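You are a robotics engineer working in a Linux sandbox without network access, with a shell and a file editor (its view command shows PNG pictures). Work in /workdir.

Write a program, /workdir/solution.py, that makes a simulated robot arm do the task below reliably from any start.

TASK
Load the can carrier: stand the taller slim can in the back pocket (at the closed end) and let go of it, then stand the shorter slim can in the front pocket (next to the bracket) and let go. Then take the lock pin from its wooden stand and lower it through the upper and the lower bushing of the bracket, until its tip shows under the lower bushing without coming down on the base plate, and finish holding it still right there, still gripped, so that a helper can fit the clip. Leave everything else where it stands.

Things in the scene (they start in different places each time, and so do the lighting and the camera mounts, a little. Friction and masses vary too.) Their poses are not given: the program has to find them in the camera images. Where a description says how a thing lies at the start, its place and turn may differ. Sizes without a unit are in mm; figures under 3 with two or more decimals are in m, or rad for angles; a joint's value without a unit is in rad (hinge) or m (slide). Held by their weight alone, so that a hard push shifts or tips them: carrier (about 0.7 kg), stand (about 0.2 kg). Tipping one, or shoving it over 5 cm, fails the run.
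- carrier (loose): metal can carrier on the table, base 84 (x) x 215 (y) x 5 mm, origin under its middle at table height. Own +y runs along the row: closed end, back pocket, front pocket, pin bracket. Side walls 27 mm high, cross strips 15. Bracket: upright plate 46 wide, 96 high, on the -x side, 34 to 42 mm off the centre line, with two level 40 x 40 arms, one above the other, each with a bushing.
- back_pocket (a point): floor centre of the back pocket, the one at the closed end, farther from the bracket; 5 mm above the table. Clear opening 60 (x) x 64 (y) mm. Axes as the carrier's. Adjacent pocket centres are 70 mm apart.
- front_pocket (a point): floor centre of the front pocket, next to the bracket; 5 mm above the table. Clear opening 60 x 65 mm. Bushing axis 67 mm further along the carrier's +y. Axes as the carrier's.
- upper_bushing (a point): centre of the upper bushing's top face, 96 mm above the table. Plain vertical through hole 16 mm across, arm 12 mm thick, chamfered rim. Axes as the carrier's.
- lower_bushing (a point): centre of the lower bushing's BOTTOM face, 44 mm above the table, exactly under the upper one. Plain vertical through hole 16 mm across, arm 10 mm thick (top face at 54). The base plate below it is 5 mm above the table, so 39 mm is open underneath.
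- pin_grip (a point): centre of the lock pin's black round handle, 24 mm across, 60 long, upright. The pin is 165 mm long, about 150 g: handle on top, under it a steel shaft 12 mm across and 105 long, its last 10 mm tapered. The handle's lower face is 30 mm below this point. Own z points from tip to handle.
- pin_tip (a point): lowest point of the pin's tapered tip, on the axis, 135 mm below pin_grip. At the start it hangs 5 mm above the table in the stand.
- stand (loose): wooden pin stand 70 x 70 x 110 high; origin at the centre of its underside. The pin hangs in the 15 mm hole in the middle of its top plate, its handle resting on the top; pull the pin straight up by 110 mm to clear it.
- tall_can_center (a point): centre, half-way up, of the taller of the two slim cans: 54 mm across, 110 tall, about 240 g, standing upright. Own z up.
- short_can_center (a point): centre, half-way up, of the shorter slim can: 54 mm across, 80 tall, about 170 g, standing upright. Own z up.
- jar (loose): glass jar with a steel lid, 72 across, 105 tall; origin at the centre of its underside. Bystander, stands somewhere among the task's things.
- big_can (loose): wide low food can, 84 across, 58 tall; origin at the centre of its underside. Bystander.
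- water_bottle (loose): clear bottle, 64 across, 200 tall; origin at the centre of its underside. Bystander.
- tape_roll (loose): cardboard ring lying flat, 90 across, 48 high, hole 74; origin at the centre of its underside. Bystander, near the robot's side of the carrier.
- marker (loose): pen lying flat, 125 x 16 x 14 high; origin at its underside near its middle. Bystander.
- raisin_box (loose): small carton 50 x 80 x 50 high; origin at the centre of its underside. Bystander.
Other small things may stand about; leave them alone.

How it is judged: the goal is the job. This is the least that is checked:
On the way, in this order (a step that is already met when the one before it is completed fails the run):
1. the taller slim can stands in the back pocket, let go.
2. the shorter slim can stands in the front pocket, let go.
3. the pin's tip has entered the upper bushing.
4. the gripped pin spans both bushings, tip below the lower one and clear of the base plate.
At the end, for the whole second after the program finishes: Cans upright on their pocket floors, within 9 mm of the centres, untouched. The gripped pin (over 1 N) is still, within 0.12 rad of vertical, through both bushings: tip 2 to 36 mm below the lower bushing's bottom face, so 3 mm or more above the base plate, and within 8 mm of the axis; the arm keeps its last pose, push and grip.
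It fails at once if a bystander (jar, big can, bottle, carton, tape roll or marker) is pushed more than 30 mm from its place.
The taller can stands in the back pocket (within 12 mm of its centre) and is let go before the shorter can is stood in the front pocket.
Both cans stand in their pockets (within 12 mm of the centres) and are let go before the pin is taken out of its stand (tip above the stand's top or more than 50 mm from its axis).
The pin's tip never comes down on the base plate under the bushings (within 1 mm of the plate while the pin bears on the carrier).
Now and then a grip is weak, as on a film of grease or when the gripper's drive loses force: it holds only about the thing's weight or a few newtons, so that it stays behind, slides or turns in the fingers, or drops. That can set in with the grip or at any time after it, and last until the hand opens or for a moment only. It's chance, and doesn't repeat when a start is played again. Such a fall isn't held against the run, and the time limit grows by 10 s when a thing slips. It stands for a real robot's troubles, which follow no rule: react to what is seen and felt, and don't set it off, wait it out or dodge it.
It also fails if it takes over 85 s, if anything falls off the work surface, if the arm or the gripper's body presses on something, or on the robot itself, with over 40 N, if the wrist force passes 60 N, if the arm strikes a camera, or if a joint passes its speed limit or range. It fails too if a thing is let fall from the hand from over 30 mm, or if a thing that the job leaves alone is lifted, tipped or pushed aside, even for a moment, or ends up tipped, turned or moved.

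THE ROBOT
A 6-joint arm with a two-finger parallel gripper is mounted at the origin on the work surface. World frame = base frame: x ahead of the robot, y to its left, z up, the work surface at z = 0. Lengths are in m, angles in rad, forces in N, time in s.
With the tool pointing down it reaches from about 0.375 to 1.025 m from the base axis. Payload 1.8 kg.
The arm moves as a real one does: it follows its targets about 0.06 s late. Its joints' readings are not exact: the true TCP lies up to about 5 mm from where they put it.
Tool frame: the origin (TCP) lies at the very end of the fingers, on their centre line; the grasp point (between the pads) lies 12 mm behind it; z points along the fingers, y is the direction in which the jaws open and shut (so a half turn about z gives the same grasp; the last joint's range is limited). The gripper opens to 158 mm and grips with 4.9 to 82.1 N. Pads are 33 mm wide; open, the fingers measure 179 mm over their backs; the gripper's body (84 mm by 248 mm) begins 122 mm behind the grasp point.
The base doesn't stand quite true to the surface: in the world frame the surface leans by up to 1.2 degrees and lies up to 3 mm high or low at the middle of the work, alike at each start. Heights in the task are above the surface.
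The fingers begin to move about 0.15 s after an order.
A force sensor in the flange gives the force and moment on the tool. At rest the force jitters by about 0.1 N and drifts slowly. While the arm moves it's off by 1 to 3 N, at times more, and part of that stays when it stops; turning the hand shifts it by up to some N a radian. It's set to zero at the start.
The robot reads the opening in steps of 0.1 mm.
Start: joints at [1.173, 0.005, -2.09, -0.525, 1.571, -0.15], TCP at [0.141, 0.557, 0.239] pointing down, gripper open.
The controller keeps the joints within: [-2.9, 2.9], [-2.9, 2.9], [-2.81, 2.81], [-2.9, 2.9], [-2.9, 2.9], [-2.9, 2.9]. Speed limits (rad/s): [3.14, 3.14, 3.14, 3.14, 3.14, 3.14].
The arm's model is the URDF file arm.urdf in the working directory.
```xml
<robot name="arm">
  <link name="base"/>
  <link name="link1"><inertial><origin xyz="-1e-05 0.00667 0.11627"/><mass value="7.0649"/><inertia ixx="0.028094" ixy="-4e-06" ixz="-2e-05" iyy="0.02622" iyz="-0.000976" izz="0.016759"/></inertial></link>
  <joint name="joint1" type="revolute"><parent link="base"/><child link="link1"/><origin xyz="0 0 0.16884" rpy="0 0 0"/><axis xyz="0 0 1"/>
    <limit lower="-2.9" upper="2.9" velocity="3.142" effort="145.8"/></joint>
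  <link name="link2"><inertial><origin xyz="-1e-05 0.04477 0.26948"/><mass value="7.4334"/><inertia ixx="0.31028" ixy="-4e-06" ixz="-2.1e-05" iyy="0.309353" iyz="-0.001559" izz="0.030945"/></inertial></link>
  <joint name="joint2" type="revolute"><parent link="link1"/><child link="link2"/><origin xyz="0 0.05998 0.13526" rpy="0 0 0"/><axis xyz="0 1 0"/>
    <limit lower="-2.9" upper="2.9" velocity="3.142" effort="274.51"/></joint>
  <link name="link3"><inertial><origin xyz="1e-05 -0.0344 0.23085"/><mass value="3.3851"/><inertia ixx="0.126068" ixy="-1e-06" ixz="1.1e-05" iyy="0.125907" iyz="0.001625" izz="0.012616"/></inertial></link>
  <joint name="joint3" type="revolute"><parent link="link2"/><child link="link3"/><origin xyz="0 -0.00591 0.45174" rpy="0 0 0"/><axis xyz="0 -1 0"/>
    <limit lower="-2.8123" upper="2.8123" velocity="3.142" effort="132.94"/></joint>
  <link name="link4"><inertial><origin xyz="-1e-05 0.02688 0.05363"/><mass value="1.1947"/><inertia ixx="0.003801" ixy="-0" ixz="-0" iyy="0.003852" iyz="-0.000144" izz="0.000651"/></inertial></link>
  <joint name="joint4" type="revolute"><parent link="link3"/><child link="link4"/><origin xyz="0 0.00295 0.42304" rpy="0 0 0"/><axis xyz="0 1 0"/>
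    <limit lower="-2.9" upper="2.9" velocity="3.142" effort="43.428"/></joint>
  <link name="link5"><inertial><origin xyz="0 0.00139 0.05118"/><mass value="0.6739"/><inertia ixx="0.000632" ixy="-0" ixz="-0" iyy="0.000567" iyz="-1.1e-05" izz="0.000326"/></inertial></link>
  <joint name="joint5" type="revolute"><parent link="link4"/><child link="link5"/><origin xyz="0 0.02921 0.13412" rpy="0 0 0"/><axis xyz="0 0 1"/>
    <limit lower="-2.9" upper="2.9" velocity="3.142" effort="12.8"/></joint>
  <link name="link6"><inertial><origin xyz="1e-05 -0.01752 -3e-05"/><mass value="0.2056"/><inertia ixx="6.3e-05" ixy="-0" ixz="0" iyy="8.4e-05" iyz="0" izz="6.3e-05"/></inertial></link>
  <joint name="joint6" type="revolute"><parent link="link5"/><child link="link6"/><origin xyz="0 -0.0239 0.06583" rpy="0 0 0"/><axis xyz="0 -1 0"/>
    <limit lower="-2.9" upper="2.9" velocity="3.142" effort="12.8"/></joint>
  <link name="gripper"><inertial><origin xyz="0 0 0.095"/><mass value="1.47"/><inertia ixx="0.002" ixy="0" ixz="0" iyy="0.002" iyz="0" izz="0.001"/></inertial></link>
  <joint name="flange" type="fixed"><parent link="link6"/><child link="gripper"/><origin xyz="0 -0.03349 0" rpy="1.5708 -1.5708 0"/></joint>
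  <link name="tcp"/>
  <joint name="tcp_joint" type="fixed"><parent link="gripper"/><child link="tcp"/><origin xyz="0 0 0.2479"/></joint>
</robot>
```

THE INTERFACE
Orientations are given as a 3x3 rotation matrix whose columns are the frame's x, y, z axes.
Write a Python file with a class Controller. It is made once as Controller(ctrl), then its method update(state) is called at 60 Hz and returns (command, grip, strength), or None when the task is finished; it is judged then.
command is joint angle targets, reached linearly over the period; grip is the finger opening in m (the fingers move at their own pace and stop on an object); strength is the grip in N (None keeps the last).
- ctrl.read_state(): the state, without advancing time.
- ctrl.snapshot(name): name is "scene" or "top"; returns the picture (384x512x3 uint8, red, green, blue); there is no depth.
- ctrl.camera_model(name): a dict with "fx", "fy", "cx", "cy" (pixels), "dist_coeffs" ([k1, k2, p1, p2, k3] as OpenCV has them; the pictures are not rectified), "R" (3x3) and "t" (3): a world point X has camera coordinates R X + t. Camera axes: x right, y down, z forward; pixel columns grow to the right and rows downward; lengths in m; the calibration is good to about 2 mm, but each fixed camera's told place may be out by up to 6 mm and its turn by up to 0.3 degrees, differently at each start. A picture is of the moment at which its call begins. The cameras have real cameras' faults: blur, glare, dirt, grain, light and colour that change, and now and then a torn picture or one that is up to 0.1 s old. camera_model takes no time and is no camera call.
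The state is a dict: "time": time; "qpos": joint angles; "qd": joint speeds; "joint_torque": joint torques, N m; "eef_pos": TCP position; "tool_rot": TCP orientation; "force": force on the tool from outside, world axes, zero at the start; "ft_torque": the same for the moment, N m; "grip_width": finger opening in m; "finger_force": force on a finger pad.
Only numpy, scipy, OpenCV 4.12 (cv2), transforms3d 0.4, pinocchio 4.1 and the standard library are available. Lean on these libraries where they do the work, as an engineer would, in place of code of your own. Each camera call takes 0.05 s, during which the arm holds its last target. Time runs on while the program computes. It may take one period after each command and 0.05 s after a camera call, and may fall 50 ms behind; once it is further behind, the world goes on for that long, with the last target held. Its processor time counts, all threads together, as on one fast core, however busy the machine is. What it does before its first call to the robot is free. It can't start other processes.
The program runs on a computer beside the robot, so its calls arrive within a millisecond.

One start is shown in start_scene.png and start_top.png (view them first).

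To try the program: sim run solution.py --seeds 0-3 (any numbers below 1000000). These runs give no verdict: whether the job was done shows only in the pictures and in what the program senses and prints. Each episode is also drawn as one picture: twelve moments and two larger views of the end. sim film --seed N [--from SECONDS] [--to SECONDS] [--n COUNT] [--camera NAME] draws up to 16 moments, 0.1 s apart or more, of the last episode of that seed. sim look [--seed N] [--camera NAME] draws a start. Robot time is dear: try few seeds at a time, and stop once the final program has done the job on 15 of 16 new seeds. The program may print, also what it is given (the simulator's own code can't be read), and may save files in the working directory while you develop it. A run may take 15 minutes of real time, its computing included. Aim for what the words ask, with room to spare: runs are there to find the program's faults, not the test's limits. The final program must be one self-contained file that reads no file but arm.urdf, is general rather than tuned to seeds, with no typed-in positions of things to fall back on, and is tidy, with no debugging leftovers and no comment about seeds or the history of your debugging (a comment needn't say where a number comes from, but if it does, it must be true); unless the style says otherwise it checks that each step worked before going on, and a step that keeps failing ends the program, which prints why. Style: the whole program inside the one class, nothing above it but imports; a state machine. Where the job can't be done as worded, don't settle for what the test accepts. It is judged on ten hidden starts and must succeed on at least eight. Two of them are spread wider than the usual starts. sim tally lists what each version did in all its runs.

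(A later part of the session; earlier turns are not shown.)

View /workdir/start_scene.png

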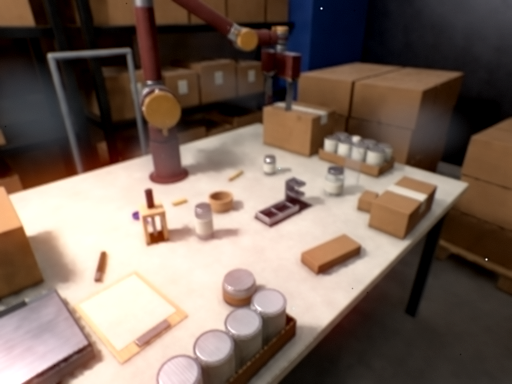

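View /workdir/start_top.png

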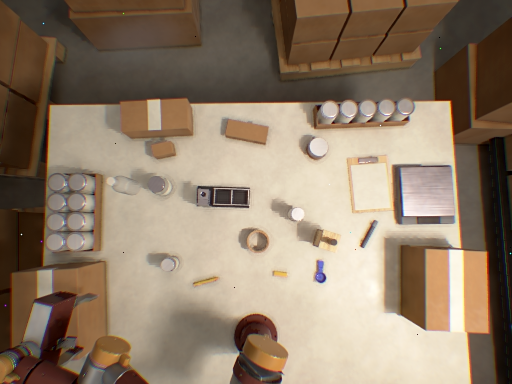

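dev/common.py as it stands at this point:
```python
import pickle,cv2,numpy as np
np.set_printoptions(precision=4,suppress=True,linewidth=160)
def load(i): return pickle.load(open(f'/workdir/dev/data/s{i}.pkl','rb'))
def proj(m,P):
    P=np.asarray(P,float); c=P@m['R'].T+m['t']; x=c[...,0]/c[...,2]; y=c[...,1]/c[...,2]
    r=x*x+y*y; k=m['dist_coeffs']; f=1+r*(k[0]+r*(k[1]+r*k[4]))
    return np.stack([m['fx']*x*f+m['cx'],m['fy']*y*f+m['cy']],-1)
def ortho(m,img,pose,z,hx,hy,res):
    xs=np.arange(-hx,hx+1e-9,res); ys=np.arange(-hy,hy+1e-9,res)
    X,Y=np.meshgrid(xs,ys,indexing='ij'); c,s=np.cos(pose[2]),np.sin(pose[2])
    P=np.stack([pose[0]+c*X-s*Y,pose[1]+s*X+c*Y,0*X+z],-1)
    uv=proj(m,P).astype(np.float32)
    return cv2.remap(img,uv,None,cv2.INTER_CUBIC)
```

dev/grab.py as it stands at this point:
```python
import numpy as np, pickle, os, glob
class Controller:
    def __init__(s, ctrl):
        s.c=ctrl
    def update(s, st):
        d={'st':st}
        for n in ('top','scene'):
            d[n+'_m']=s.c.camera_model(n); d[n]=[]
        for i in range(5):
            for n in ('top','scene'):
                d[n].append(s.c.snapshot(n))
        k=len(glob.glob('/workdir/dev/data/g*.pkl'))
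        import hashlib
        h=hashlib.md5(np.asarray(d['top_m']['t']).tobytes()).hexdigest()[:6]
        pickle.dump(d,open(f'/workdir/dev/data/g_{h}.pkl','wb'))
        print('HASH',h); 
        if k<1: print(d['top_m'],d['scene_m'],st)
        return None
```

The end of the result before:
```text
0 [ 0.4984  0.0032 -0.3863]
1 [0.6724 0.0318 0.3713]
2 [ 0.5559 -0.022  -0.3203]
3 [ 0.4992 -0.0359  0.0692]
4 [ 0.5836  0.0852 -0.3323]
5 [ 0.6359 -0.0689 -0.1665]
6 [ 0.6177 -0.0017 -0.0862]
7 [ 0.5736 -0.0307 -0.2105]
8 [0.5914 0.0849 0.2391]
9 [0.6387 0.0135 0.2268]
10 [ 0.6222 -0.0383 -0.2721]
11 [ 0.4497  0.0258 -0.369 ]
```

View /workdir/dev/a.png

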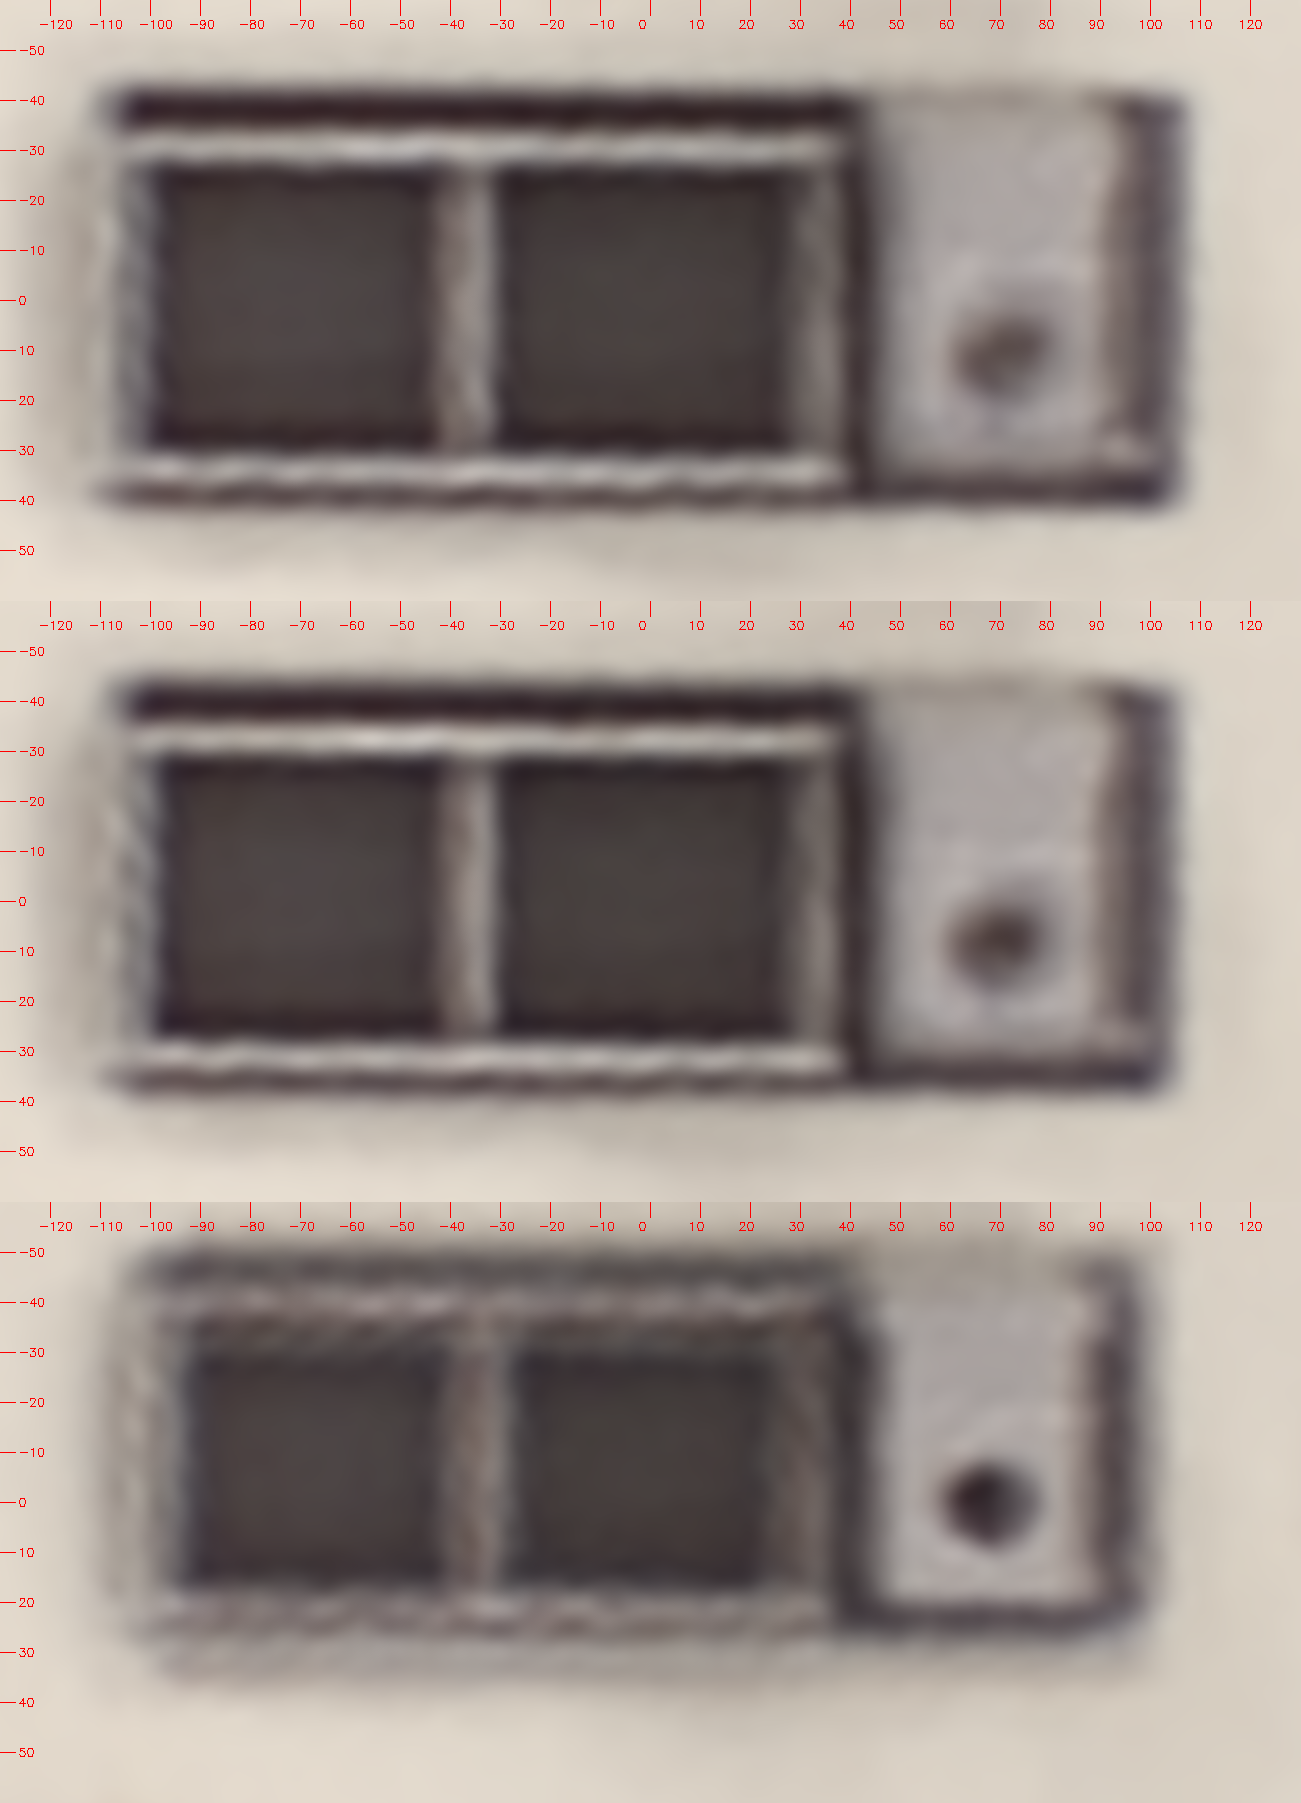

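```bash
cd /workdir/dev; cat > exp1.py <<'E'
import numpy as np, pickle, pinocchio as pin
class Controller:
    def __init__(s, ctrl):
        s.c=ctrl; s.m=pin.buildModelFromUrdf('arm.urdf'); s.d=s.m.createData(); s.f=s.m.getFrameId('tcp')
        s.g=s.run(); s.log=[]; s.grip=.158; s.N=20; s.tag=''; s.pics=[]
    def R(s,yaw):
        c,n=np.cos(yaw),np.sin(yaw); return np.array([[-n,c,0],[c,n,0],[0,0,-1.]])
    def ik(s,p,yaw):
        q=s.q.copy()
        for i in range(4):
            J=pin.computeFrameJacobian(s.m,s.d,q,s.f,pin.LOCAL_WORLD_ALIGNED); pin.framesForwardKinematics(s.m,s.d,q); M=s.d.oMf[s.f]
            q+=np.linalg.solve(J,np.r_[p-M.translation,pin.log3(s.R(yaw)@M.rotation.T)])
        return q
    def move(s,p,yaw,T,tag,lin=False):
        s.tag=tag; p=np.array(p,float); p0,y0=s.p.copy(),s.yaw; n=int(T*60)
        for i in range(1,n+1):
            u=i/n; u=u if lin else u**3*(10-15*u+6*u*u); s.p=p0+(p-p0)*u; s.yaw=y0+(yaw-y0)*u; s.q=s.ik(s.p,s.yaw); yield
    def wait(s,T,tag):
        s.tag=tag
        for i in range(int(T*60)): yield
    def ramp(s,w,v,tag):
        s.tag=tag
        while abs(s.grip-w)>1e-6: s.grip+=np.clip(w-s.grip,-v/60,v/60); yield
    def snap(s): s.pics.append((s.st,s.c.snapshot('top'),s.c.snapshot('scene')))
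    def run(s):
        s.q=np.array([1.173,0.005,-2.09,-0.525,1.571,-0.15]); pin.framesForwardKinematics(s.m,s.d,s.q); M=s.d.oMf[s.f]
        s.p=M.translation.copy(); s.yaw=np.arctan2(M.rotation[1,1],M.rotation[0,1])
        yield from s.wait(1,'start')
        o=np.array([.4992,-.0359,0]); w=.069; ex=np.array([np.cos(w),np.sin(w),0]); ey=np.array([-ex[1],ex[0],0]); ez=np.array([0,0,1.])
        yield from s.move(s.p+.03*ez,s.yaw,.5,'up')
        yield from s.move(o+.067*ey+.25*ez,w-np.pi/2,2.2,'go'); yield from s.wait(1,'rest'); s.snap()
        s.grip=.02; yield from s.wait(1.5,'close'); s.snap(); s.grip=.08; yield from s.wait(1,'open')
        yield from s.move(s.p+.01*ex,s.yaw,1,'slowx',True); yield from s.wait(.5,'rest')
        yield from s.move(s.p-.01*ex,s.yaw,1,'slow-x',True); yield from s.wait(.5,'rest')
        yield from s.move(s.p-.12*ez,s.yaw,1,'down'); yield from s.move(s.p-.03*ez,s.yaw,1.5,'slowdown',True); yield from s.move(s.p-.02*ez,s.yaw,1,'slowdown',True); yield from s.wait(.7,'rest'); s.snap()
        s.N=5; yield from s.ramp(.03,.03,'squeeze'); yield from s.wait(.5,'held'); s.grip=.08; yield from s.wait(.7,'open')
        yield from s.move(s.p+.05*ez,s.yaw,.7,'up'); s.grip=0.0
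        yield from s.move(o-.07*ey+.13*ez,w,1.2,'go'); yield from s.move(o-.07*ey+.045*ez,w,.8,'down'); 
        s.tag='touchz'; yield from s.wait(.3,'rest'); f0=s.st['force'][2]; s.tag='touchz'
        while s.st['force'][2]-f0<5 and s.p[2]>-.01: s.p=s.p-ez*.02/60; s.q=s.ik(s.p,s.yaw); yield
        yield from s.wait(.4,'pressed'); yield from s.move(s.p+.012*ez,s.yaw,.4,'up'); yield from s.wait(.5,'rest'); s.snap()
        yield from s.ramp(.045,.03,'spread'); yield from s.wait(.6,'held'); s.grip=0; yield from s.wait(.6,'shut')
        yield from s.move(s.p+.15*ez,s.yaw,1,'up'); yield from s.wait(.5,'rest')
    def update(s, st):
        s.st=st
        try: next(s.g)
        except StopIteration:
            pickle.dump((s.log,s.pics),open('/workdir/dev/exp1.pkl','wb')); return None
        s.log.append((s.tag,st,s.q.copy(),s.p.copy(),s.grip)); return s.q,s.grip,s.N
E
cd ..; sim run dev/exp1.py --seeds 3; cd dev; cat > plot.py <<'E'
import cv2,numpy as np
def plot(t,rows,tags,fn,W=1800,H=230):
    out=[]
    for name,Y,*lim in rows:
        Y=np.asarray(Y,float).reshape(len(t),-1); im=np.full((H,W,3),255,np.uint8)
        lo,hi=lim[0] if lim else (np.nanmin(Y),np.nanmax(Y)+1e-9)
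        X=(t-t[0])/(t[-1]-t[0])*(W-60)+55; f=lambda y:H-10-(np.clip(y,lo,hi)-lo)/(hi-lo)*(H-25)
        for v in np.linspace(lo,hi,5): cv2.line(im,(55,int(f(v))),(W,int(f(v))),(225,)*3); cv2.putText(im,'%.3g'%v,(0,int(f(v))+4),0,.4,(0,0,0))
        k=0
        for i in range(len(t)):
            if i==0 or tags[i]!=tags[i-1]:
                cv2.line(im,(int(X[i]),0),(int(X[i]),H),(200,)*3); k+=1
                if not out: cv2.putText(im,'%s'%(tags[i],),(int(X[i])+2,25+12*(k%4)),0,.38,(0,0,0))
                if len(out)==1: cv2.putText(im,'%.1f'%t[i],(int(X[i])+2,25+12*(k%4)),0,.38,(0,0,0))
        for j in range(Y.shape[1]): cv2.polylines(im,[np.c_[X,f(Y[:,j])].astype(np.int32)],False,[(0,0,255),(0,160,0),(255,0,0),(0,0,0),(200,0,200),(0,160,200)][j],1,cv2.LINE_AA)
        cv2.putText(im,name,(60,12),0,.5,(0,0,0)); out.append(im)
    cv2.imwrite(fn,np.vstack(out))
E
cat > p1.py <<'E'
from common import *; from plot import plot
L,P=pickle.load(open('exp1.pkl','rb')); g=lambda k:np.array([l[1][k] for l in L]); t=g('time')
plot(t,[('pos err mm',(g('eef_pos')-[l[3] for l in L])*1e3,(-12,12)),('qerr',(g('qpos')-[l[2] for l in L])*1e3,(-12,12)),('F',g('force'),(-8,8)),('T',g('ft_torque')),('w',np.c_[g('grip_width'),[l[4] for l in L]]),('ff',g('finger_force'))],[l[0] for l in L],'a.png')
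cv2.imwrite('b.png',np.vstack([np.hstack([cv2.resize(p[k][40:300,130:390,::-1],None,fx=1.8,fy=1.8,interpolation=cv2.INTER_CUBIC) for p in P]) for k in (1,2)]))
E
python p1.py
```

View /workdir/dev/a.png

View /workdir/dev/b.png

```text
seed 3: ran (29.38 s)
  peaks (forces smoothed over 0.04 s; joint_speed as a share of its limit): {'wrist_N': 8.09, 'joint_speed': 0.91}
seed 3 drawn, picture: /workdir/pics/film_13_3.png
1 run
```

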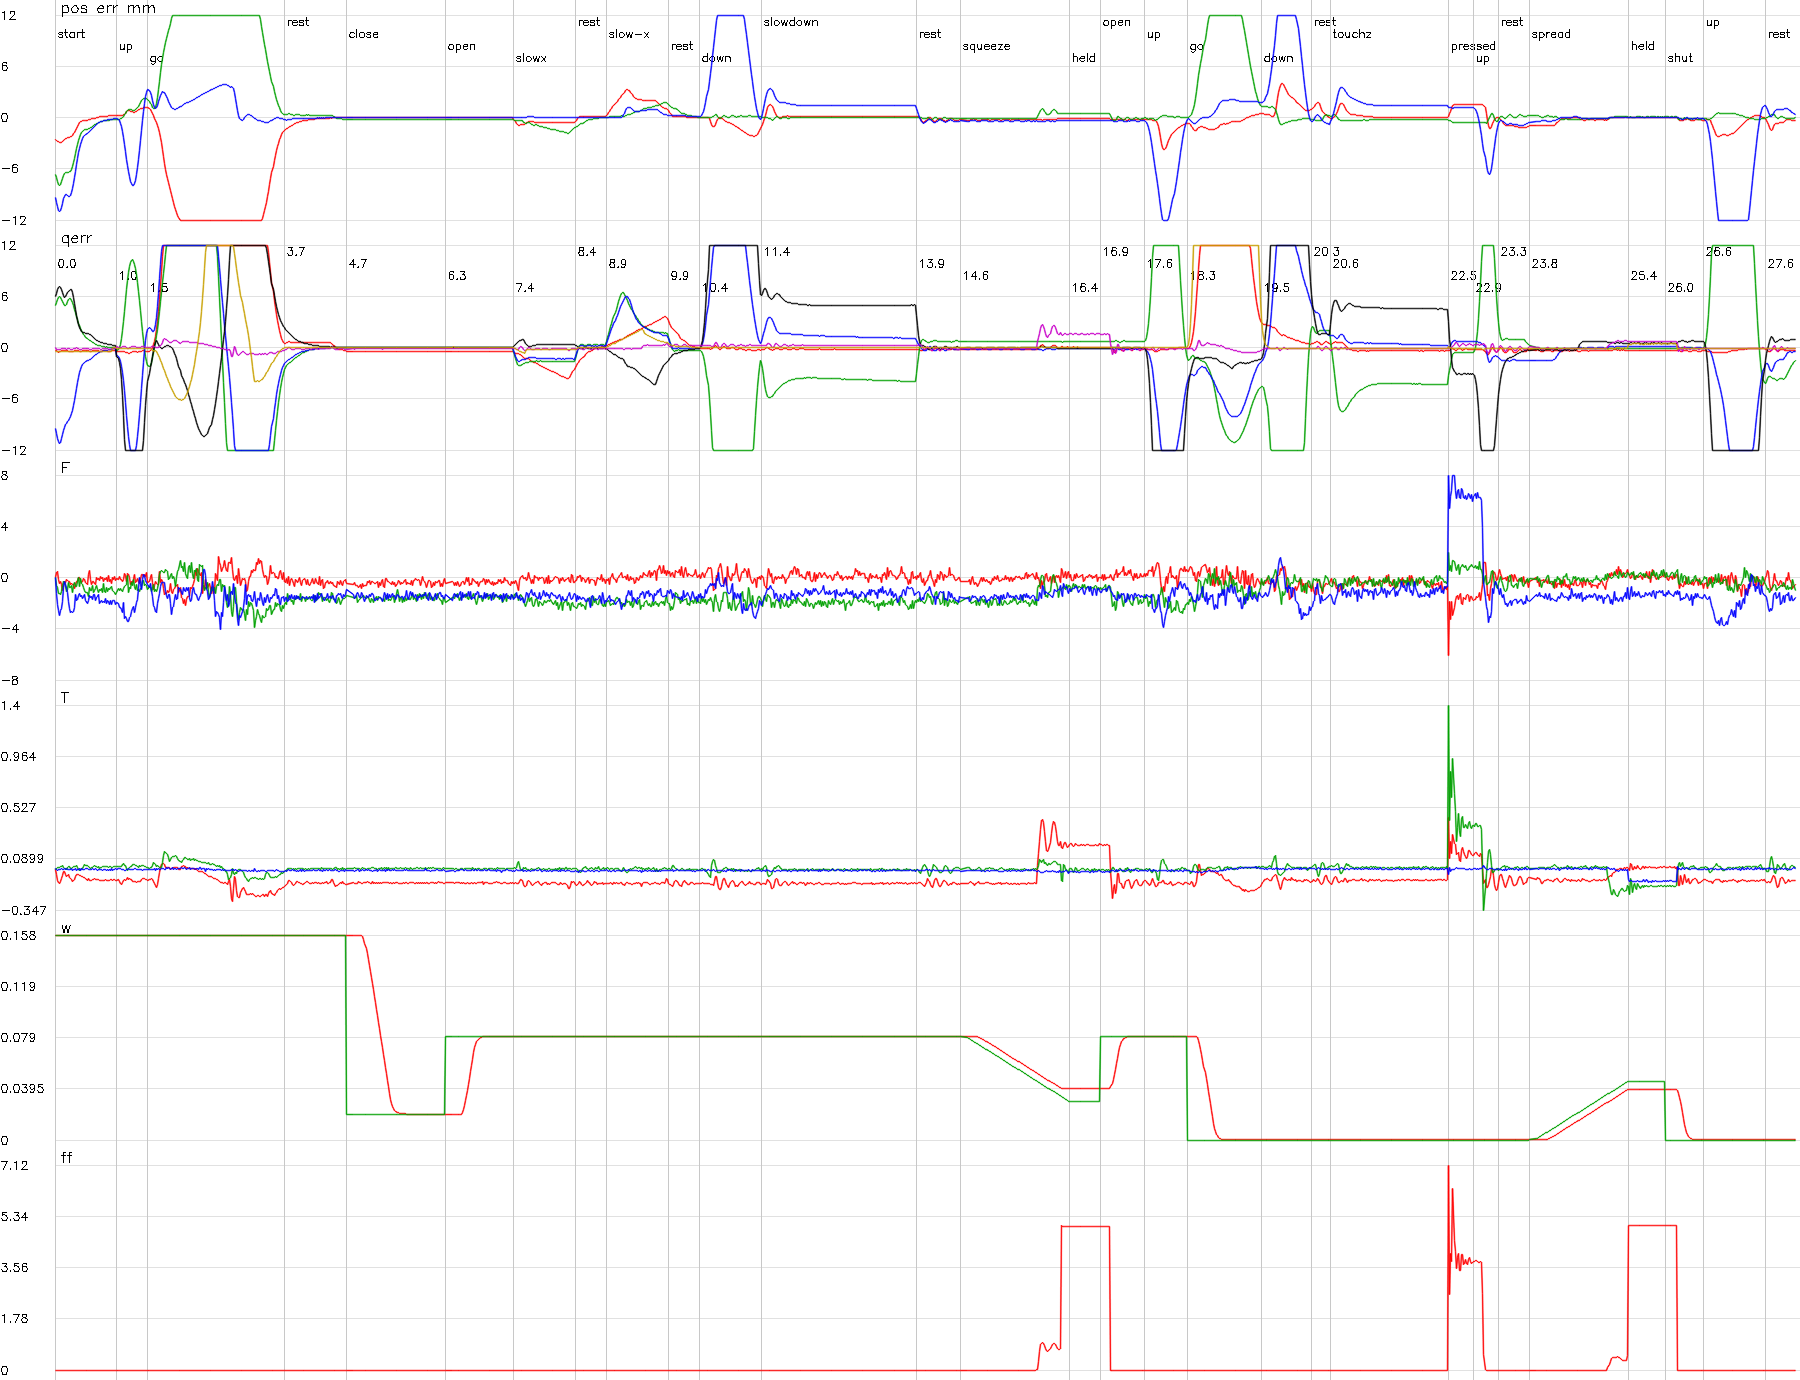

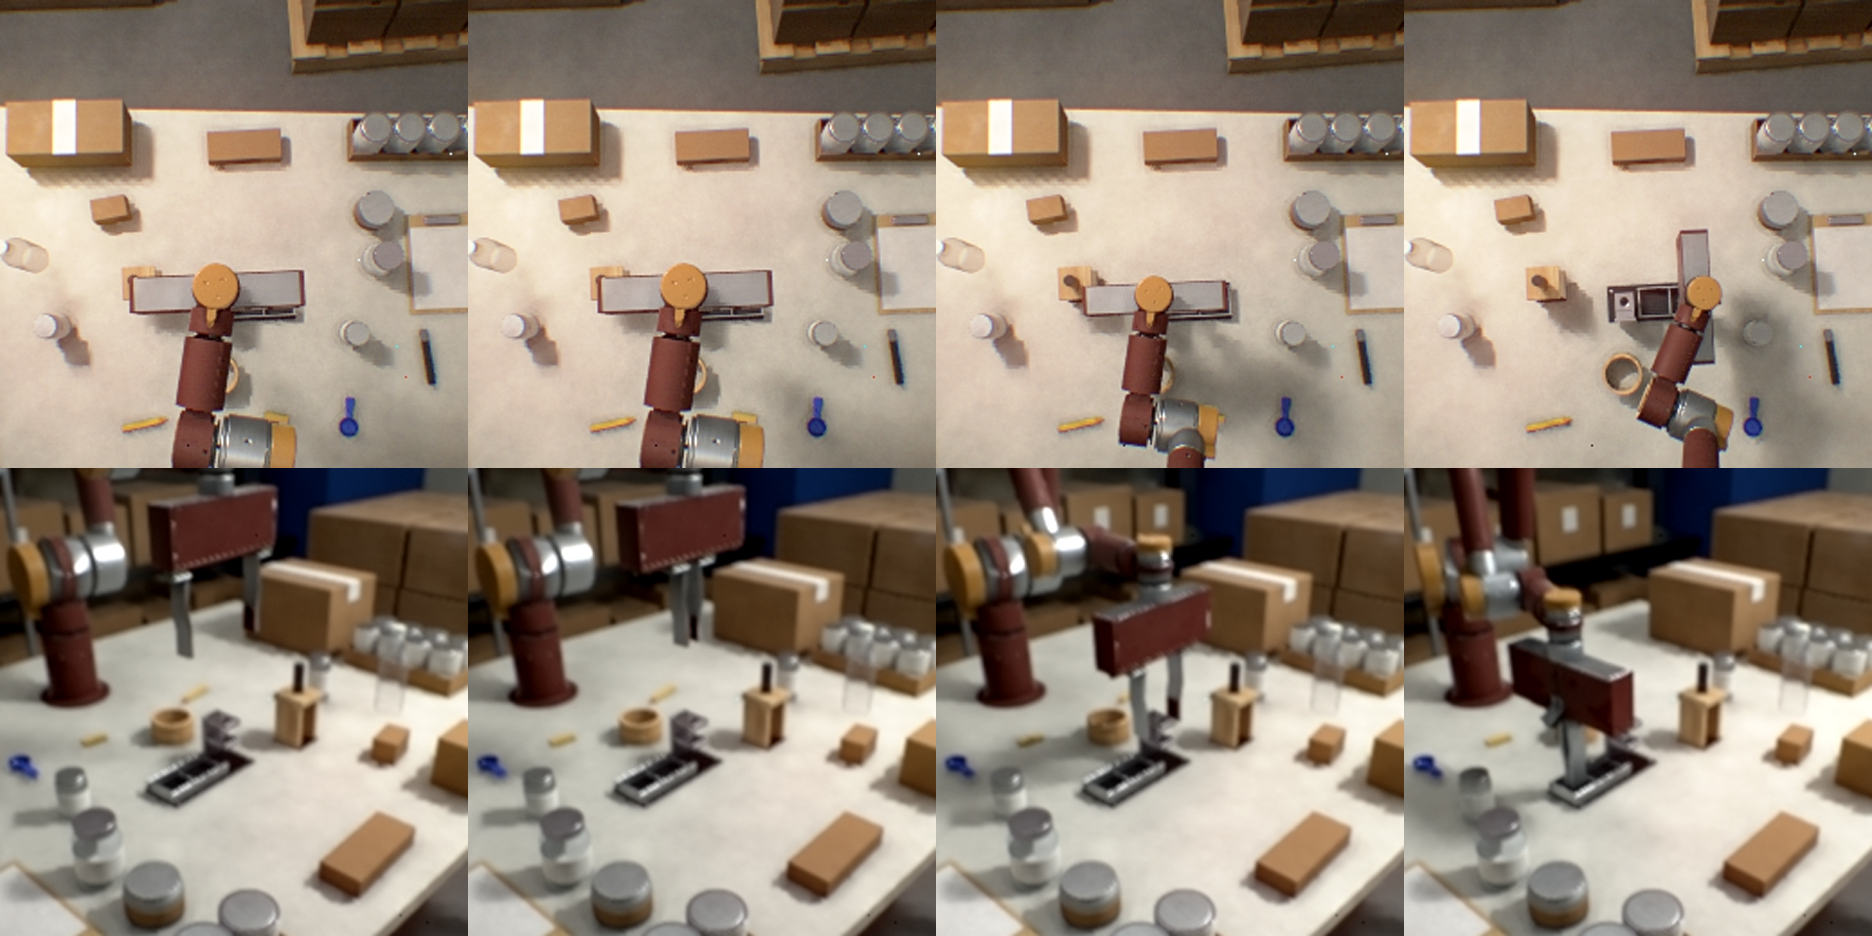

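```bash
cd /workdir; sim run dev/grab.py --seeds 12-47 > dev/g.txt; python - <<'E'
import re,os
t=open('/workdir/dev/g.txt').read()
for s,h in re.findall(r'seed (\d+): ran.*?HASH (\w+)',t,re.S): os.rename(f'/workdir/dev/data/g_{h}.pkl',f'/workdir/dev/data/s{s}.pkl')
E
cd dev; python - <<'E'
src=open('exp1.py').read()
a=src.index("        o=np.array([.4992"); b=src.index("    def update")
src=src[:a]+'''        ez=np.array([0,0,1.]); s.grip=0
        yield from s.move(s.p+.02*ez,s.yaw,.4,'up')
        for xy in PTS:
            yield from s.move([*xy,.22],-.6,1.8,'go'); yield from s.move([*xy,.018],-.6,1.1,'down'); yield from s.wait(.15,'r')
            while s.st['finger_force']<.05 and s.p[2]>-.02: s.p=s.p-ez*.015/60; s.q=s.ik(s.p,s.yaw); yield
            print(s.st['eef_pos'].round(4))
            yield from s.move([*xy,.22],-.6,.9,'up')
'''+src[b:]
open('exp2.py','w').write("PTS=[(.36,.30),(.72,.14),(.70,-.17),(.42,-.12)]\n"+src.replace('exp1.pkl','exp2.pkl').replace('wait(1,','wait(.2,'))
E
cd ..; sim run dev/exp2.py --seeds 2; sim run dev/exp2.py --seeds 7
```

```text
seed 2: ran (22.72 s)
  peaks (forces smoothed over 0.04 s; joint_speed as a share of its limit): {'wrist_N': 19.99, 'joint_speed': 0.61}
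  printed:
    [ 0.3601  0.3    -0.0037]
    [ 0.7202  0.1393 -0.0029]
    [ 0.7    -0.1702  0.0031]
    [ 0.4201 -0.12    0.0035]
seed 2 drawn, picture: /workdir/pics/film_50_2.png
1 run
seed 7: ran (22.72 s)
  peaks (forces smoothed over 0.04 s; joint_speed as a share of its limit): {'wrist_N': 19.98, 'joint_speed': 0.61}
  printed:
    [ 0.3601  0.3    -0.0037]
    [ 0.7202  0.1393 -0.0029]
    [ 0.7    -0.1702  0.0031]
    [ 0.4201 -0.1201  0.0035]
seed 7 drawn, picture: /workdir/pics/film_51_7.png
1 run
```

```bash
cd /workdir/dev; python -c "
import numpy as np
P=np.array([[.36,.3,-.0037],[.7202,.1393,-.0029],[.7,-.17,.0031],[.42,-.12,.0035]]);A=np.c_[np.ones(4),P[:,:2]];c=np.linalg.lstsq(A,P[:,2])[0];print(c,A@c-P[:,2])"
cat > vis.py <<'E'
import cv2
import numpy as np
from scipy import ndimage, optimize
from scipy.spatial.transform import Rotation
import itertools

class V:
    SURFACE=(0.0036,-0.0052,-0.0181)
    # upright round things: body radius, body height, lid radius, full height
    ROUND={'tall':(.027,.110,.0265,.110),'short':(.027,.080,.0265,.080),'jar':(.036,.085,.032,.105),'big':(.042,.058,.0415,.058)}
    def __init__(self):
        z0,sx,sy=self.SURFACE
        self.lean=Rotation.from_rotvec([sy,-sx,0]).as_matrix(); self.origin=np.array([0,0,z0])
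    def make_view(self,model,frames):
        frames=np.array(frames,np.float32)
        frames*=(frames.mean()/frames.mean((1,2,3)))[:,None,None,None]
        frames.sort(axis=0)
        rgb=frames[1:-1].mean(0) if len(frames)>2 else frames.mean(0)
        noise=float(np.median((frames[-1]-frames[0])[::4,::4]))/np.sqrt(len(frames))/2.3
        smooth=cv2.medianBlur(rgb,3)
        near=np.ones((3,3),np.uint8); near[1,1]=0
        stuck=((rgb>cv2.dilate(rgb,near)+35)|(rgb<cv2.erode(rgb,near)-35)).any(2)
        rgb[stuck]=smooth[stuck]
        R=model['R']@self.lean; t=model['R']@self.origin+model['t']
        log=np.log(rgb+20)
        soft=cv2.GaussianBlur(log,(0,0),.6)
        gx,gy=(cv2.Scharr(soft,-1,*d)/32 for d in ((1,0),(0,1)))
        energy=(gx*gx+gy*gy).sum(2)
        floor=3*(.006**2+(.25*noise/(rgb.mean(2)+20))**2)
        scale=.5*energy+.5*cv2.GaussianBlur(energy,(0,0),1.5)+floor
        edge=np.dstack([(gx*gx-gy*gy).sum(2)/scale,2*(gx*gy).sum(2)/scale]).astype(np.float32)
        warm=log[...,0]-log[...,2]
        return dict(model,R=R,t=t,eye=-R.T@t,shift=np.zeros(2),rgb=rgb,lum=log.mean(2),warm=warm,edge=edge)
    @staticmethod
    def project(view,points):
        c=(points.reshape(-1,3).astype(np.float32)@view['R'].T.astype(np.float32)+view['t'].astype(np.float32))
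        x,y=c[:,0]/c[:,2],c[:,1]/c[:,2]
        k1,k2,p1,p2,k3=map(float,view['dist_coeffs'])
        r=x*x+y*y; g=1+r*(k1+r*(k2+r*k3))
        u=(x*g+2*p1*x*y+p2*(r+2*x*x))*float(view['fx'])+float(view['cx']+view['shift'][0])
        v=(y*g+2*p2*x*y+p1*(r+2*y*y))*float(view['fy'])+float(view['cy']+view['shift'][1])
        return np.stack([u,v],-1).reshape(points.shape[:-1]+(2,))
    def sample(self,view,layer,points):
        return cv2.remap(view[layer],self.project(view,points),None,cv2.INTER_LINEAR,borderMode=cv2.BORDER_REPLICATE)
    @staticmethod
    def place(poses,local):
        x,y,yaw=(poses[:,i,None].astype(np.float32) for i in range(3)); local=local.astype(np.float32)
        c,s=np.cos(yaw),np.sin(yaw)
        return np.stack(np.broadcast_arrays(x+c*local[:,0]-s*local[:,1],y+s*local[:,0]+c*local[:,1],local[:,2]),-1)
    @staticmethod
    def line(a,b,n):
        return np.linspace(a,b,2*n+1)
    @staticmethod
    def arc(r,z,a0,a1,n):
        a=np.linspace(a0,a1,2*n+1); return np.c_[r*np.cos(a),r*np.sin(a),np.full(a.shape,z)]
    def edge_score(self,view,poses,curves,hidden=None):
        ends=[np.concatenate([c[k::2][:len(c)//2] for c,_ in curves]) for k in (0,1,2)]
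        w=np.concatenate([np.full(len(c)//2,wt/(len(c)//2)) for c,wt in curves]).astype(np.float32)
        a,m,b=(self.project(view,self.place(poses,e)) for e in ends)
        e=cv2.remap(view['edge'],m,None,cv2.INTER_LINEAR)
        tx,ty=(b-a)[...,0],(b-a)[...,1]
        s=(e[...,0]*(ty*ty-tx*tx)-e[...,1]*2*tx*ty)/(tx*tx+ty*ty+1e-6)
        return s@w/w.sum()
    def facing(self,view,xy):
        d=view['eye'][:2]-xy[:,:2]; return np.c_[xy[:,:2],np.arctan2(d[:,1],d[:,0])]
    def round_curves(self,name,size):
        r,h,rl,hl=size; top=name=='top'; q=np.pi/2
        return [(self.arc(rl,hl,-2*q,2*q,16),3 if top else 1.6),(self.arc(r,.002,-.9*q,.9*q,6),.8 if top else .7)]+[(self.line((0,s*r,.005),(0,s*r,h-.005),2 if top else 5),.15 if top else 1) for s in (-1,1)]
    def round_score(self,views,name,xy,size):
        return self.edge_score(views[name],self.facing(views[name],xy),self.round_curves(name,size))
    @staticmethod
    def grid(centre,*axes):
        g=np.stack(np.meshgrid(*[np.arange(-round(r/s),round(r/s)+1)*s for r,s in axes],indexing='ij'),-1)
        return g.reshape(-1,len(axes))+np.asarray(centre)
    def area(self,step):
        g=self.grid((.58,0),(.30,step),(.58,step)); return g[np.hypot(*g.T)>.27]
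    @staticmethod
    def peaks(xy,score,n,apart):
        out=[]; score=score.copy()
        for _ in range(n):
            i=score.argmax(); out.append(xy[i]); score[np.linalg.norm(xy[:,:2]-xy[i,:2],axis=1)<apart]=-np.inf
        return out
    def climb(self,score,start,steps,rounds=3):
        best=np.array(start,float); steps=np.array(steps,float)
        for _ in range(rounds):
            g=self.grid(best,*[(3*s,s) for s in steps]); v=score(g); best=g[v.argmax()]; steps/=2.5
        return best,float(v.max())
    def carrier_pattern(self):
        L=self.line; mm=1e-3; p=[]
        def add(pts,w): p.append(np.c_[pts*mm,np.full(len(pts),w/len(pts))])
        for s in (-1,1):
            add(L((s*45,-100,5),(s*45,100,5),10),2); add(L((s*39.5,-100,5),(s*39.5,100,5),10),-2)
            add(L((s*32,-100,27),(s*32,30,27),8),3); add(L((s*26,-98,27),(s*26,28,27),8),-2);add(L((s*38,-98,27),(s*38,28,27),8),-1)
        add(L((-35,110.5,5),(35,110.5,5),4),1); add(L((-35,104.5,5),(35,104.5,5),4),-1)
        add(L((-25,-111,5),(25,-111,5),3),1); add(L((-25,-97,15),(25,-97,15),3),-1)
        add(L((-25,-35,15),(25,-35,15),4),2)
        for y in (-41,-29): add(L((-25,y,15),(25,y,15),4),-1)
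        add(self.arc(5,96,0,5.6,4)+(0,67,0),-1.5); add(self.arc(13,96,0,5.6,4)+(0,67,0),1.5)
        return np.concatenate(p)
    def find_carrier(self,top,near=None):
        pat=self.carrier_pattern()
        score=lambda poses:self.sample(top,'grey',self.place(poses,pat[:,:3]))@pat[:,3]
        top['grey']=np.exp(top['lum'])
        if near is None:
            xy=self.area(.01); xy=np.c_[xy,np.zeros(len(xy))]
            ring=np.r_[self.arc(.012,.005,0,5.4,3),self.arc(.03,.005,0,5.8,6)]
            top['dark']=cv2.GaussianBlur(top['lum'],(0,0),18)-cv2.GaussianBlur(top['lum'],(0,0),4)+0*top['warm']
            d=self.sample(top,'dark',self.place(xy,ring)).mean(1)
            inner=self.grid((0,-.01,.005),(.028,.028),(.088,.022),(0,1))
            outer=np.concatenate([self.line((s*.056,-.1,0),(s*.056,.1,0),4) for s in (-1,1)]+[self.line((-.03,s*.122,0),(.03,s*.122,0),1) for s in (-1,1)])
            top['soft']=cv2.GaussianBlur(top['lum'],(0,0),1.5)
            starts=[]
            for c in self.peaks(xy,d,6,.09):
                g=self.grid(c,(.048,.008),(.048,.008),(np.pi,np.pi/24))
                v=self.sample(top,'soft',self.place(g,outer)).mean(1)-self.sample(top,'soft',self.place(g,inner)).mean(1)
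                b=g[v.argmax()]; starts+=[b,b+(0,0,np.pi)]
            fits=[]
            for b in starts:
                g=self.grid((0,0,0),(.0075,.0025),(.024,.003),(.12,.03))
                g=np.c_[self.place(b[None],g*(1,1,0))[0,:,:2],g[:,2]+b[2]]
                v=score(g); fits.append((v.max(),g[v.argmax()]))
            near=max(fits,key=lambda f:f[0])[1]
        top['grey']=cv2.GaussianBlur(np.exp(top['lum']),(0,0),.5)
        return self.climb(score,near,(.0012,.0012,.012))
    def carrier_curves(self):
        L=lambda a,b,n:(self.line(a,b,n)*1e-3,n)
        c=[]
        for s in (-1,1):
            c+=[L((s*42,-107,3),(s*42,107,3),10),L((-42,s*107.5,3),(42,s*107.5,3),5),L((s*32,-104,27),(s*32,36,27),4),
                L((-42,67+s*23,30),(-42,67+s*23,96),4),L((-42,67+s*21,93),(20,67+s*21,93),3)]
        return c+[L((-42,44,96),(-42,90,96),3),L((20,47,90),(20,87,90),3)]
    def register(self,scene,things):
        def score(shifts):
            out=[]
            for s in shifts:
                scene['shift']=s; out.append(sum(self.edge_score(scene,p[None],c)[0] for p,c in things))
            return np.array(out)
        scene['shift']=self.climb(score,(0,0),(1.6,1.6),2)[0]
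    def find_stand(self,views):
        top,scene=views['top'],views['scene']; L=self.line
        def contrast(view,layer,xy,inner,outer):
            p=self.facing(view,xy)
            return self.sample(view,layer,self.place(p,outer)).mean(1)-self.sample(view,layer,self.place(p,inner)).mean(1)
        axis=L((0,0,.125),(0,0,.165),2)
        def rough(xy):
            a=contrast(top,'lum',xy,np.r_[axis,self.arc(.006,.17,0,5,2)],np.r_[self.arc(.028,.11,-1.9,1.9,3),self.arc(.02,.17,1.5,4.8,2)])
            b=contrast(scene,'lum',xy,axis,np.r_[axis+(0,.024,0),axis-(0,.024,0)])
            c=-contrast(top,'warm',xy,self.arc(.027,.11,-2,2,4),self.arc(.075,.06,0,5.8,6))
            d=-contrast(scene,'warm',xy,np.r_[self.arc(.026,.108,-1.8,1.8,3),L((0,-.025,.06),(0,.025,.06),2)],np.r_[L((0,-.075,.02),(0,-.075,.1),2),L((0,.075,.02),(0,.075,.1),2)])
            return np.sqrt(np.clip([a,b,2*c,2*d],0,.9)).sum(0)
        xy=self.area(.006); v=rough(xy)
        pk=self.peaks(xy,v,2,.06)
        self.dbg=rough(np.array(pk))
        square=[(L(a,b,6),1) for a,b in itertools.pairwise(np.array([(1,1),(1,-1),(-1,-1),(-1,1),(1,1)])@[[.035,0,0],[0,.035,0]]+(0,0,.11))]
        def fine(p):
            ring=lambda r:np.r_[self.arc(r,.17,1.3,2*np.pi-1.3,5),L((0,r,.125),(0,r,.165),1),L((0,-r,.125),(0,-r,.165),1),self.arc(r,.112,-1.3,1.3,3)]
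            c=contrast(top,'grey',p,ring(.009),ring(.015))
            return c/np.abs(c).max()+.7*self.edge_score(top,p,square)
        g=self.grid((*pk[0],0),(.009,.003),(.009,.003),(np.pi/4,np.pi/32))
        return self.climb(fine,g[fine(g).argmax()],(.001,.001,.03),2)+(square,)
    def find_round(self,views,keep_out):
        xy=self.area(.004)
        xy=xy[~keep_out(xy)]
        top=views['top']
        cands=[]
        for r,n in ((.0265,14),(.032,6),(.04,4)):
            v=np.concatenate([self.edge_score(top,np.c_[c,np.zeros(len(c))],[(self.arc(r,.095,0,2*np.pi,14),1)]) for c in np.array_split(xy,4)])
            cands+=[p for p in self.peaks(xy,v,n,.02) if all(np.linalg.norm(p-c)>.008 for c in cands)]
        fits={}
        for kind,size in self.ROUND.items():
            fits[kind]=[]
            for c in cands:
                c=top['eye'][:2]+(c-top['eye'][:2])*(top['eye'][2]-size[3])/(top['eye'][2]-.095)
                p,a=self.climb(lambda g:self.round_score(views,'top',g,size),c,(.0015,.0015),2)
                b=self.round_score(views,'scene',self.grid(p,(.0045,.0015),(.0045,.0015)),size).max()
                fits[kind].append((a+b,p,a,b))
            fits[kind].sort(key=lambda f:-f[0])
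        combos=[]
        for combo in itertools.product(*[f[:6] for f in fits.values()]):
            if all(np.linalg.norm(a[1]-b[1])>.055 for a,b in itertools.combinations(combo,2)): combos.append((sum(f[0] for f in combo),combo))
        combos.sort(key=lambda c:-c[0])
        best=combos[0]
        self.margin=best[0]-next(c[0] for c in combos if any(np.linalg.norm(a[1]-b[1])>.02 for a,b in zip(c[1][:2],best[1][:2])))
        return dict(zip(fits,best[1]))
E
cat > tv.py <<'E'
from common import *; from vis import V; import time,sys
cv2.setNumThreads(1)
v=V(); tiles=[]; res={}
for i in range(48):
    d=load(i); t0=time.process_time()
    views={n:v.make_view(d[n+'_m'],d[n]) for n in ('top','scene')}; t1=time.process_time()
    car,cs=v.find_carrier(views['top']); t2=time.process_time()
    v.register(views['scene'],[(car,v.carrier_curves())])
    st,ss,sq=v.find_stand(views); t3=time.process_time()
    def ko(xy):
        l=(xy-car[:2])@np.array([[np.cos(car[2]),-np.sin(car[2])],[np.sin(car[2]),np.cos(car[2])]])
        return ((abs(l)<(.06,.125)).all(1))|(np.linalg.norm(xy-st[:2],axis=1)<.055)
    r=v.find_round(views,ko); t4=time.process_time()
    res[i]=dict(car=car,st=st,shift=views['scene']['shift'],**{k:f[1] for k,f in r.items()})
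    print(i,'car %.0f'%cs,views['scene']['shift'].round(1),'st',v.dbg.round(1),' '.join('%s %.2f %.2f'%(k,f[2],f[3]) for k,f in r.items()),'M %.2f'%v.margin,np.diff([t0,t1,t2,t3,t4]).round(1) if i<2 else '')
    row=[]
    for n,(y0,y1,x0,x1) in (('top',(125,275,105,400)),('scene',(125,275,90,385))):
        vw=views[n]; S=1.65; im=cv2.resize(vw['rgb'].clip(0,255).astype(np.uint8)[y0:y1,x0:x1,::-1],None,fx=S,fy=S,interpolation=cv2.INTER_CUBIC)
        def draw(p,cv,col):
            for c,_ in cv: cv2.polylines(im,[(((v.project(vw,v.place(p[None],c))[0]-(x0,y0)+.5)*S-.5)*16).astype(np.int32)],False,col,1,cv2.LINE_AA,4)
        draw(car,v.carrier_curves(),(0,255,255)); draw(st,sq+[(v.arc(.012,.17,0,6.3,6),1)],(255,0,255))
        for (k,f),col in zip(r.items(),[(0,0,255),(0,200,0),(255,0,0),(255,255,0)]): draw(v.facing(vw,f[1][None])[0],v.round_curves(n,v.ROUND[k]),col)
        cv2.putText(im,str(i),(3,15),0,.6,(0,0,255),2); row.append(im)
    tiles.append(np.hstack(row))
pickle.dump(res,open('res.pkl','wb'))
for k in range(0,len(tiles),16): cv2.imwrite(f'v{k//16}.png',np.vstack([np.hstack(tiles[k+j:k+j+2]) for j in range(0,16,2)]))
E
OMP_NUM_THREADS=1 OPENBLAS_NUM_THREADS=1 python tv.py
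```

```text
[ 0.00369957 -0.00548166 -0.01833573] [-7.45485315e-05  9.75102348e-05 -1.20519587e-04  9.75578837e-05]
0 car 605 [ 5.4 -2.6] st [2.9 2.3] tall 0.48 0.51 short 0.51 0.85 jar 0.76 0.23 big 0.87 0.79 M 0.00 [0.1 0.2 0.1 0.3]
1 car 856 [-0.6  4.8] st [3.4 2.2] tall 0.67 0.45 short 0.76 0.81 jar 0.84 0.64 big 1.01 0.89 M 0.08 [0.1 0.2 0.1 0.3]
2 car 939 [-1.6  0. ] st [3.4 2.3] tall 0.97 0.74 short 0.74 0.61 jar 0.61 0.73 big 1.06 0.82 M 0.40 
3 car 1004 [0.6 2.2] st [3.5 2.2] tall 0.63 0.42 short 0.82 0.52 jar 0.72 0.56 big 0.88 0.91 M 0.11 
4 car 988 [0. 0.] st [3.5 2.4] tall 0.81 0.84 short 0.67 0.74 jar 0.88 0.82 big 0.93 0.92 M 0.33 
5 car 1083 [-0.3  2.2] st [3.5 2.3] tall 0.74 0.80 short 0.97 0.93 jar 0.75 0.64 big 0.88 0.95 M 0.43 
6 car 963 [1. 1.] st [3.5 2.7] tall 0.80 0.87 short 0.61 0.68 jar 0.85 0.90 big 0.86 0.97 M 0.37 
7 car 1083 [0.6 0. ] st [3.5 2.3] tall 0.67 0.51 short 0.82 0.60 jar 0.82 0.71 big 0.94 0.57 M 0.10 
8 car 818 [1.6 3.2] st [3.4 2.1] tall 0.86 0.65 short 0.81 0.64 jar 0.91 0.59 big 0.94 0.79 M 0.52 
9 car 1267 [-2.2 -0.6] st [3.  2.7] tall 0.66 0.26 short 0.85 0.86 jar 0.76 0.82 big 0.83 0.94 M 0.29 
10 car 1145 [2.2 2.2] st [3.4 2.4] tall 0.89 0.78 short 0.90 0.87 jar 0.70 1.03 big 1.01 0.93 M 0.66 
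11 car 1017 [0.  1.6] st [2.7 2.1] tall 0.75 0.53 short 0.50 0.77 jar 0.52 0.66 big 0.86 0.78 M 0.27 
12 car 1035 [0.6 2.6] st [3.5 2.3] tall 0.97 0.61 short 0.91 0.64 jar 0.77 0.62 big 1.00 0.59 M 0.41 
13 car 801 [-2.9  0.6] st [2.8 1.8] tall 0.69 0.50 short 0.93 0.67 jar 0.83 0.72 big 0.98 0.84 M 0.12 
14 car 1147 [-1.6  1. ] st [3.4 2.2] tall 0.75 0.52 short 0.85 0.56 jar 0.78 0.40 big 1.05 0.95 M 0.22 
15 car 701 [ 0.6 -1.6] st [3.4 2.6] tall 0.76 0.26 short 0.84 0.26 jar 0.71 0.31 big 0.94 0.60 M 0.00 
16 car 1086 [3.8 1.6] st [3.1 2.1] tall 0.96 0.48 short 0.85 0.67 jar 0.83 0.65 big 0.95 0.81 M 0.44 
17 car 1089 [0.6 4.8] st [3.3 2.3] tall 1.01 0.67 short 0.92 0.64 jar 0.69 0.83 big 0.97 0.96 M 0.53 
18 car 1285 [1.  3.2] st [3.4 2.3] tall 0.63 0.37 short 0.57 0.49 jar 0.70 0.96 big 0.87 0.95 M 0.05 
19 car 871 [-3.2  0.6] st [3.5 2.3] tall 0.98 0.83 short 0.80 0.33 jar 0.76 0.83 big 0.99 0.76 M 0.29 
20 car 1179 [1.6 1.6] st [3.5 2.3] tall 0.88 0.60 short 0.88 0.20 jar 0.74 0.64 big 0.94 0.83 M 0.02 
21 car 906 [-2.6  0. ] st [3.4 2.1] tall 0.91 0.36 short 0.67 0.55 jar 0.96 0.27 big 1.06 0.89 M 0.07 
22 car 1010 [ 0.6 -0.6] st [3.4 2.2] tall 0.89 0.61 short 0.65 0.26 jar 0.81 0.62 big 0.93 0.75 M 0.16 
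23 car 585 [0. 0.] st [3.3 2. ] tall 0.84 0.64 short 0.90 0.57 jar 0.96 0.38 big 0.85 0.86 M 0.36 
24 car 912 [-1.   3.2] st [3.2 2.1] tall 0.76 0.54 short 0.77 0.68 jar 0.77 0.64 big 0.96 0.83 M 0.07 
25 car 923 [0.6 3.2] st [3.1 1.9] tall 0.57 0.63 short 0.78 0.29 jar 0.75 0.75 big 0.97 0.84 M 0.09 
26 car 960 [1.6 2.6] st [3.3 2.5] tall 0.64 0.67 short 0.71 0.52 jar 0.77 0.91 big 0.78 0.79 M 0.21 
27 car 1059 [1. 1.] st [3.2 2.3] tall 0.69 0.61 short 0.82 0.53 jar 0.74 0.53 big 0.97 0.66 M 0.25 
28 car 774 [1.  1.6] st [3.6 2. ] tall 0.83 0.74 short 0.69 0.47 jar 0.86 0.63 big 0.98 0.88 M 0.07 
29 car 922 [0.3 2.2] st [2.8 2. ] tall 0.83 0.72 short 0.72 0.73 jar 0.90 0.66 big 0.96 0.72 M 0.38 
30 car 903 [3.2 2.6] st [3.5 2.1] tall 0.89 0.46 short 0.86 0.49 jar 0.79 0.64 big 1.06 0.93 M 0.00 
31 car 1149 [-3.2 -0.6] st [3.5 2.5] tall 0.82 0.82 short 0.86 0.78 jar 0.66 0.48 big 1.03 0.67 M 0.73 
32 car 649 [-2.6  2.9] st [3.1 2.2] tall 0.73 0.52 short 0.93 0.36 jar 0.84 0.69 big 0.98 0.90 M 0.09 
33 car 976 [1.  1.6] st [3.5 2.5] tall 0.81 1.10 short 0.64 0.34 jar 0.76 1.00 big 0.89 0.92 M 0.03 
34 car 1134 [1. 0.] st [3.4 2.3] tall 0.74 0.62 short 0.64 0.65 jar 0.67 0.72 big 0.91 0.87 M 0.26 
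35 car 1241 [-0.6  2.2] st [3.3 2.2] tall 0.76 0.74 short 0.58 0.59 jar 0.71 0.65 big 0.96 0.95 M 0.02 
36 car 1026 [2.2 1. ] st [3.3 1.9] tall 0.62 0.58 short 0.70 0.50 jar 0.84 0.75 big 1.06 0.76 M 0.12 
37 car 1225 [2.2 3.2] st [3.3 2.6] tall 0.66 0.83 short 0.66 0.80 jar 0.83 0.60 big 0.89 0.81 M 0.52 
38 car 961 [-3.2  1.6] st [3.1 2.1] tall 0.83 0.47 short 0.64 0.63 jar 0.74 0.48 big 0.96 0.91 M 0.33 
39 car 299 [ 1.9 -1. ] st [3.4 2. ] tall 0.58 0.64 short 1.05 0.80 jar 0.84 0.47 big 0.97 0.49 M 0.31 
40 car 991 [5.4 1.6] st [3.3 2.2] tall 0.82 0.66 short 0.82 0.86 jar 0.81 0.60 big 0.94 0.79 M 0.21 
41 car 649 [ 3.8 -3.2] st [3.  2.2] tall 0.96 0.38 short 0.87 0.17 jar 0.85 0.48 big 0.96 0.25 M 0.03 
42 car 809 [0. 1.] st [3.3 2.3] tall 0.62 0.57 short 0.71 0.44 jar 0.81 0.64 big 0.98 0.78 M 0.29 
43 car 1123 [1.6 0. ] st [3.3 2.2] tall 0.85 0.92 short 0.77 0.79 jar 0.82 0.80 big 0.89 0.99 M 0.44 
44 car 1000 [-0.6  1. ] st [3.  2.1] tall 0.74 0.57 short 0.91 0.72 jar 0.85 0.56 big 0.93 0.91 M 0.22 
45 car 1197 [-0.6 -1.6] st [3.3 2.4] tall 0.58 0.81 short 0.74 0.75 jar 0.78 0.78 big 0.95 0.94 M 0.41 
46 car 704 [0.6 1.6] st [3.3 2.5] tall 0.55 0.68 short 0.71 0.86 jar 0.90 0.83 big 0.98 0.85 M 0.13 
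47 car 648 [-4.2  2.2] st [3.5 2.1] tall 0.81 0.76 short 0.75 0.57 jar 0.87 0.73 big 1.01 0.80 M 0.42
```

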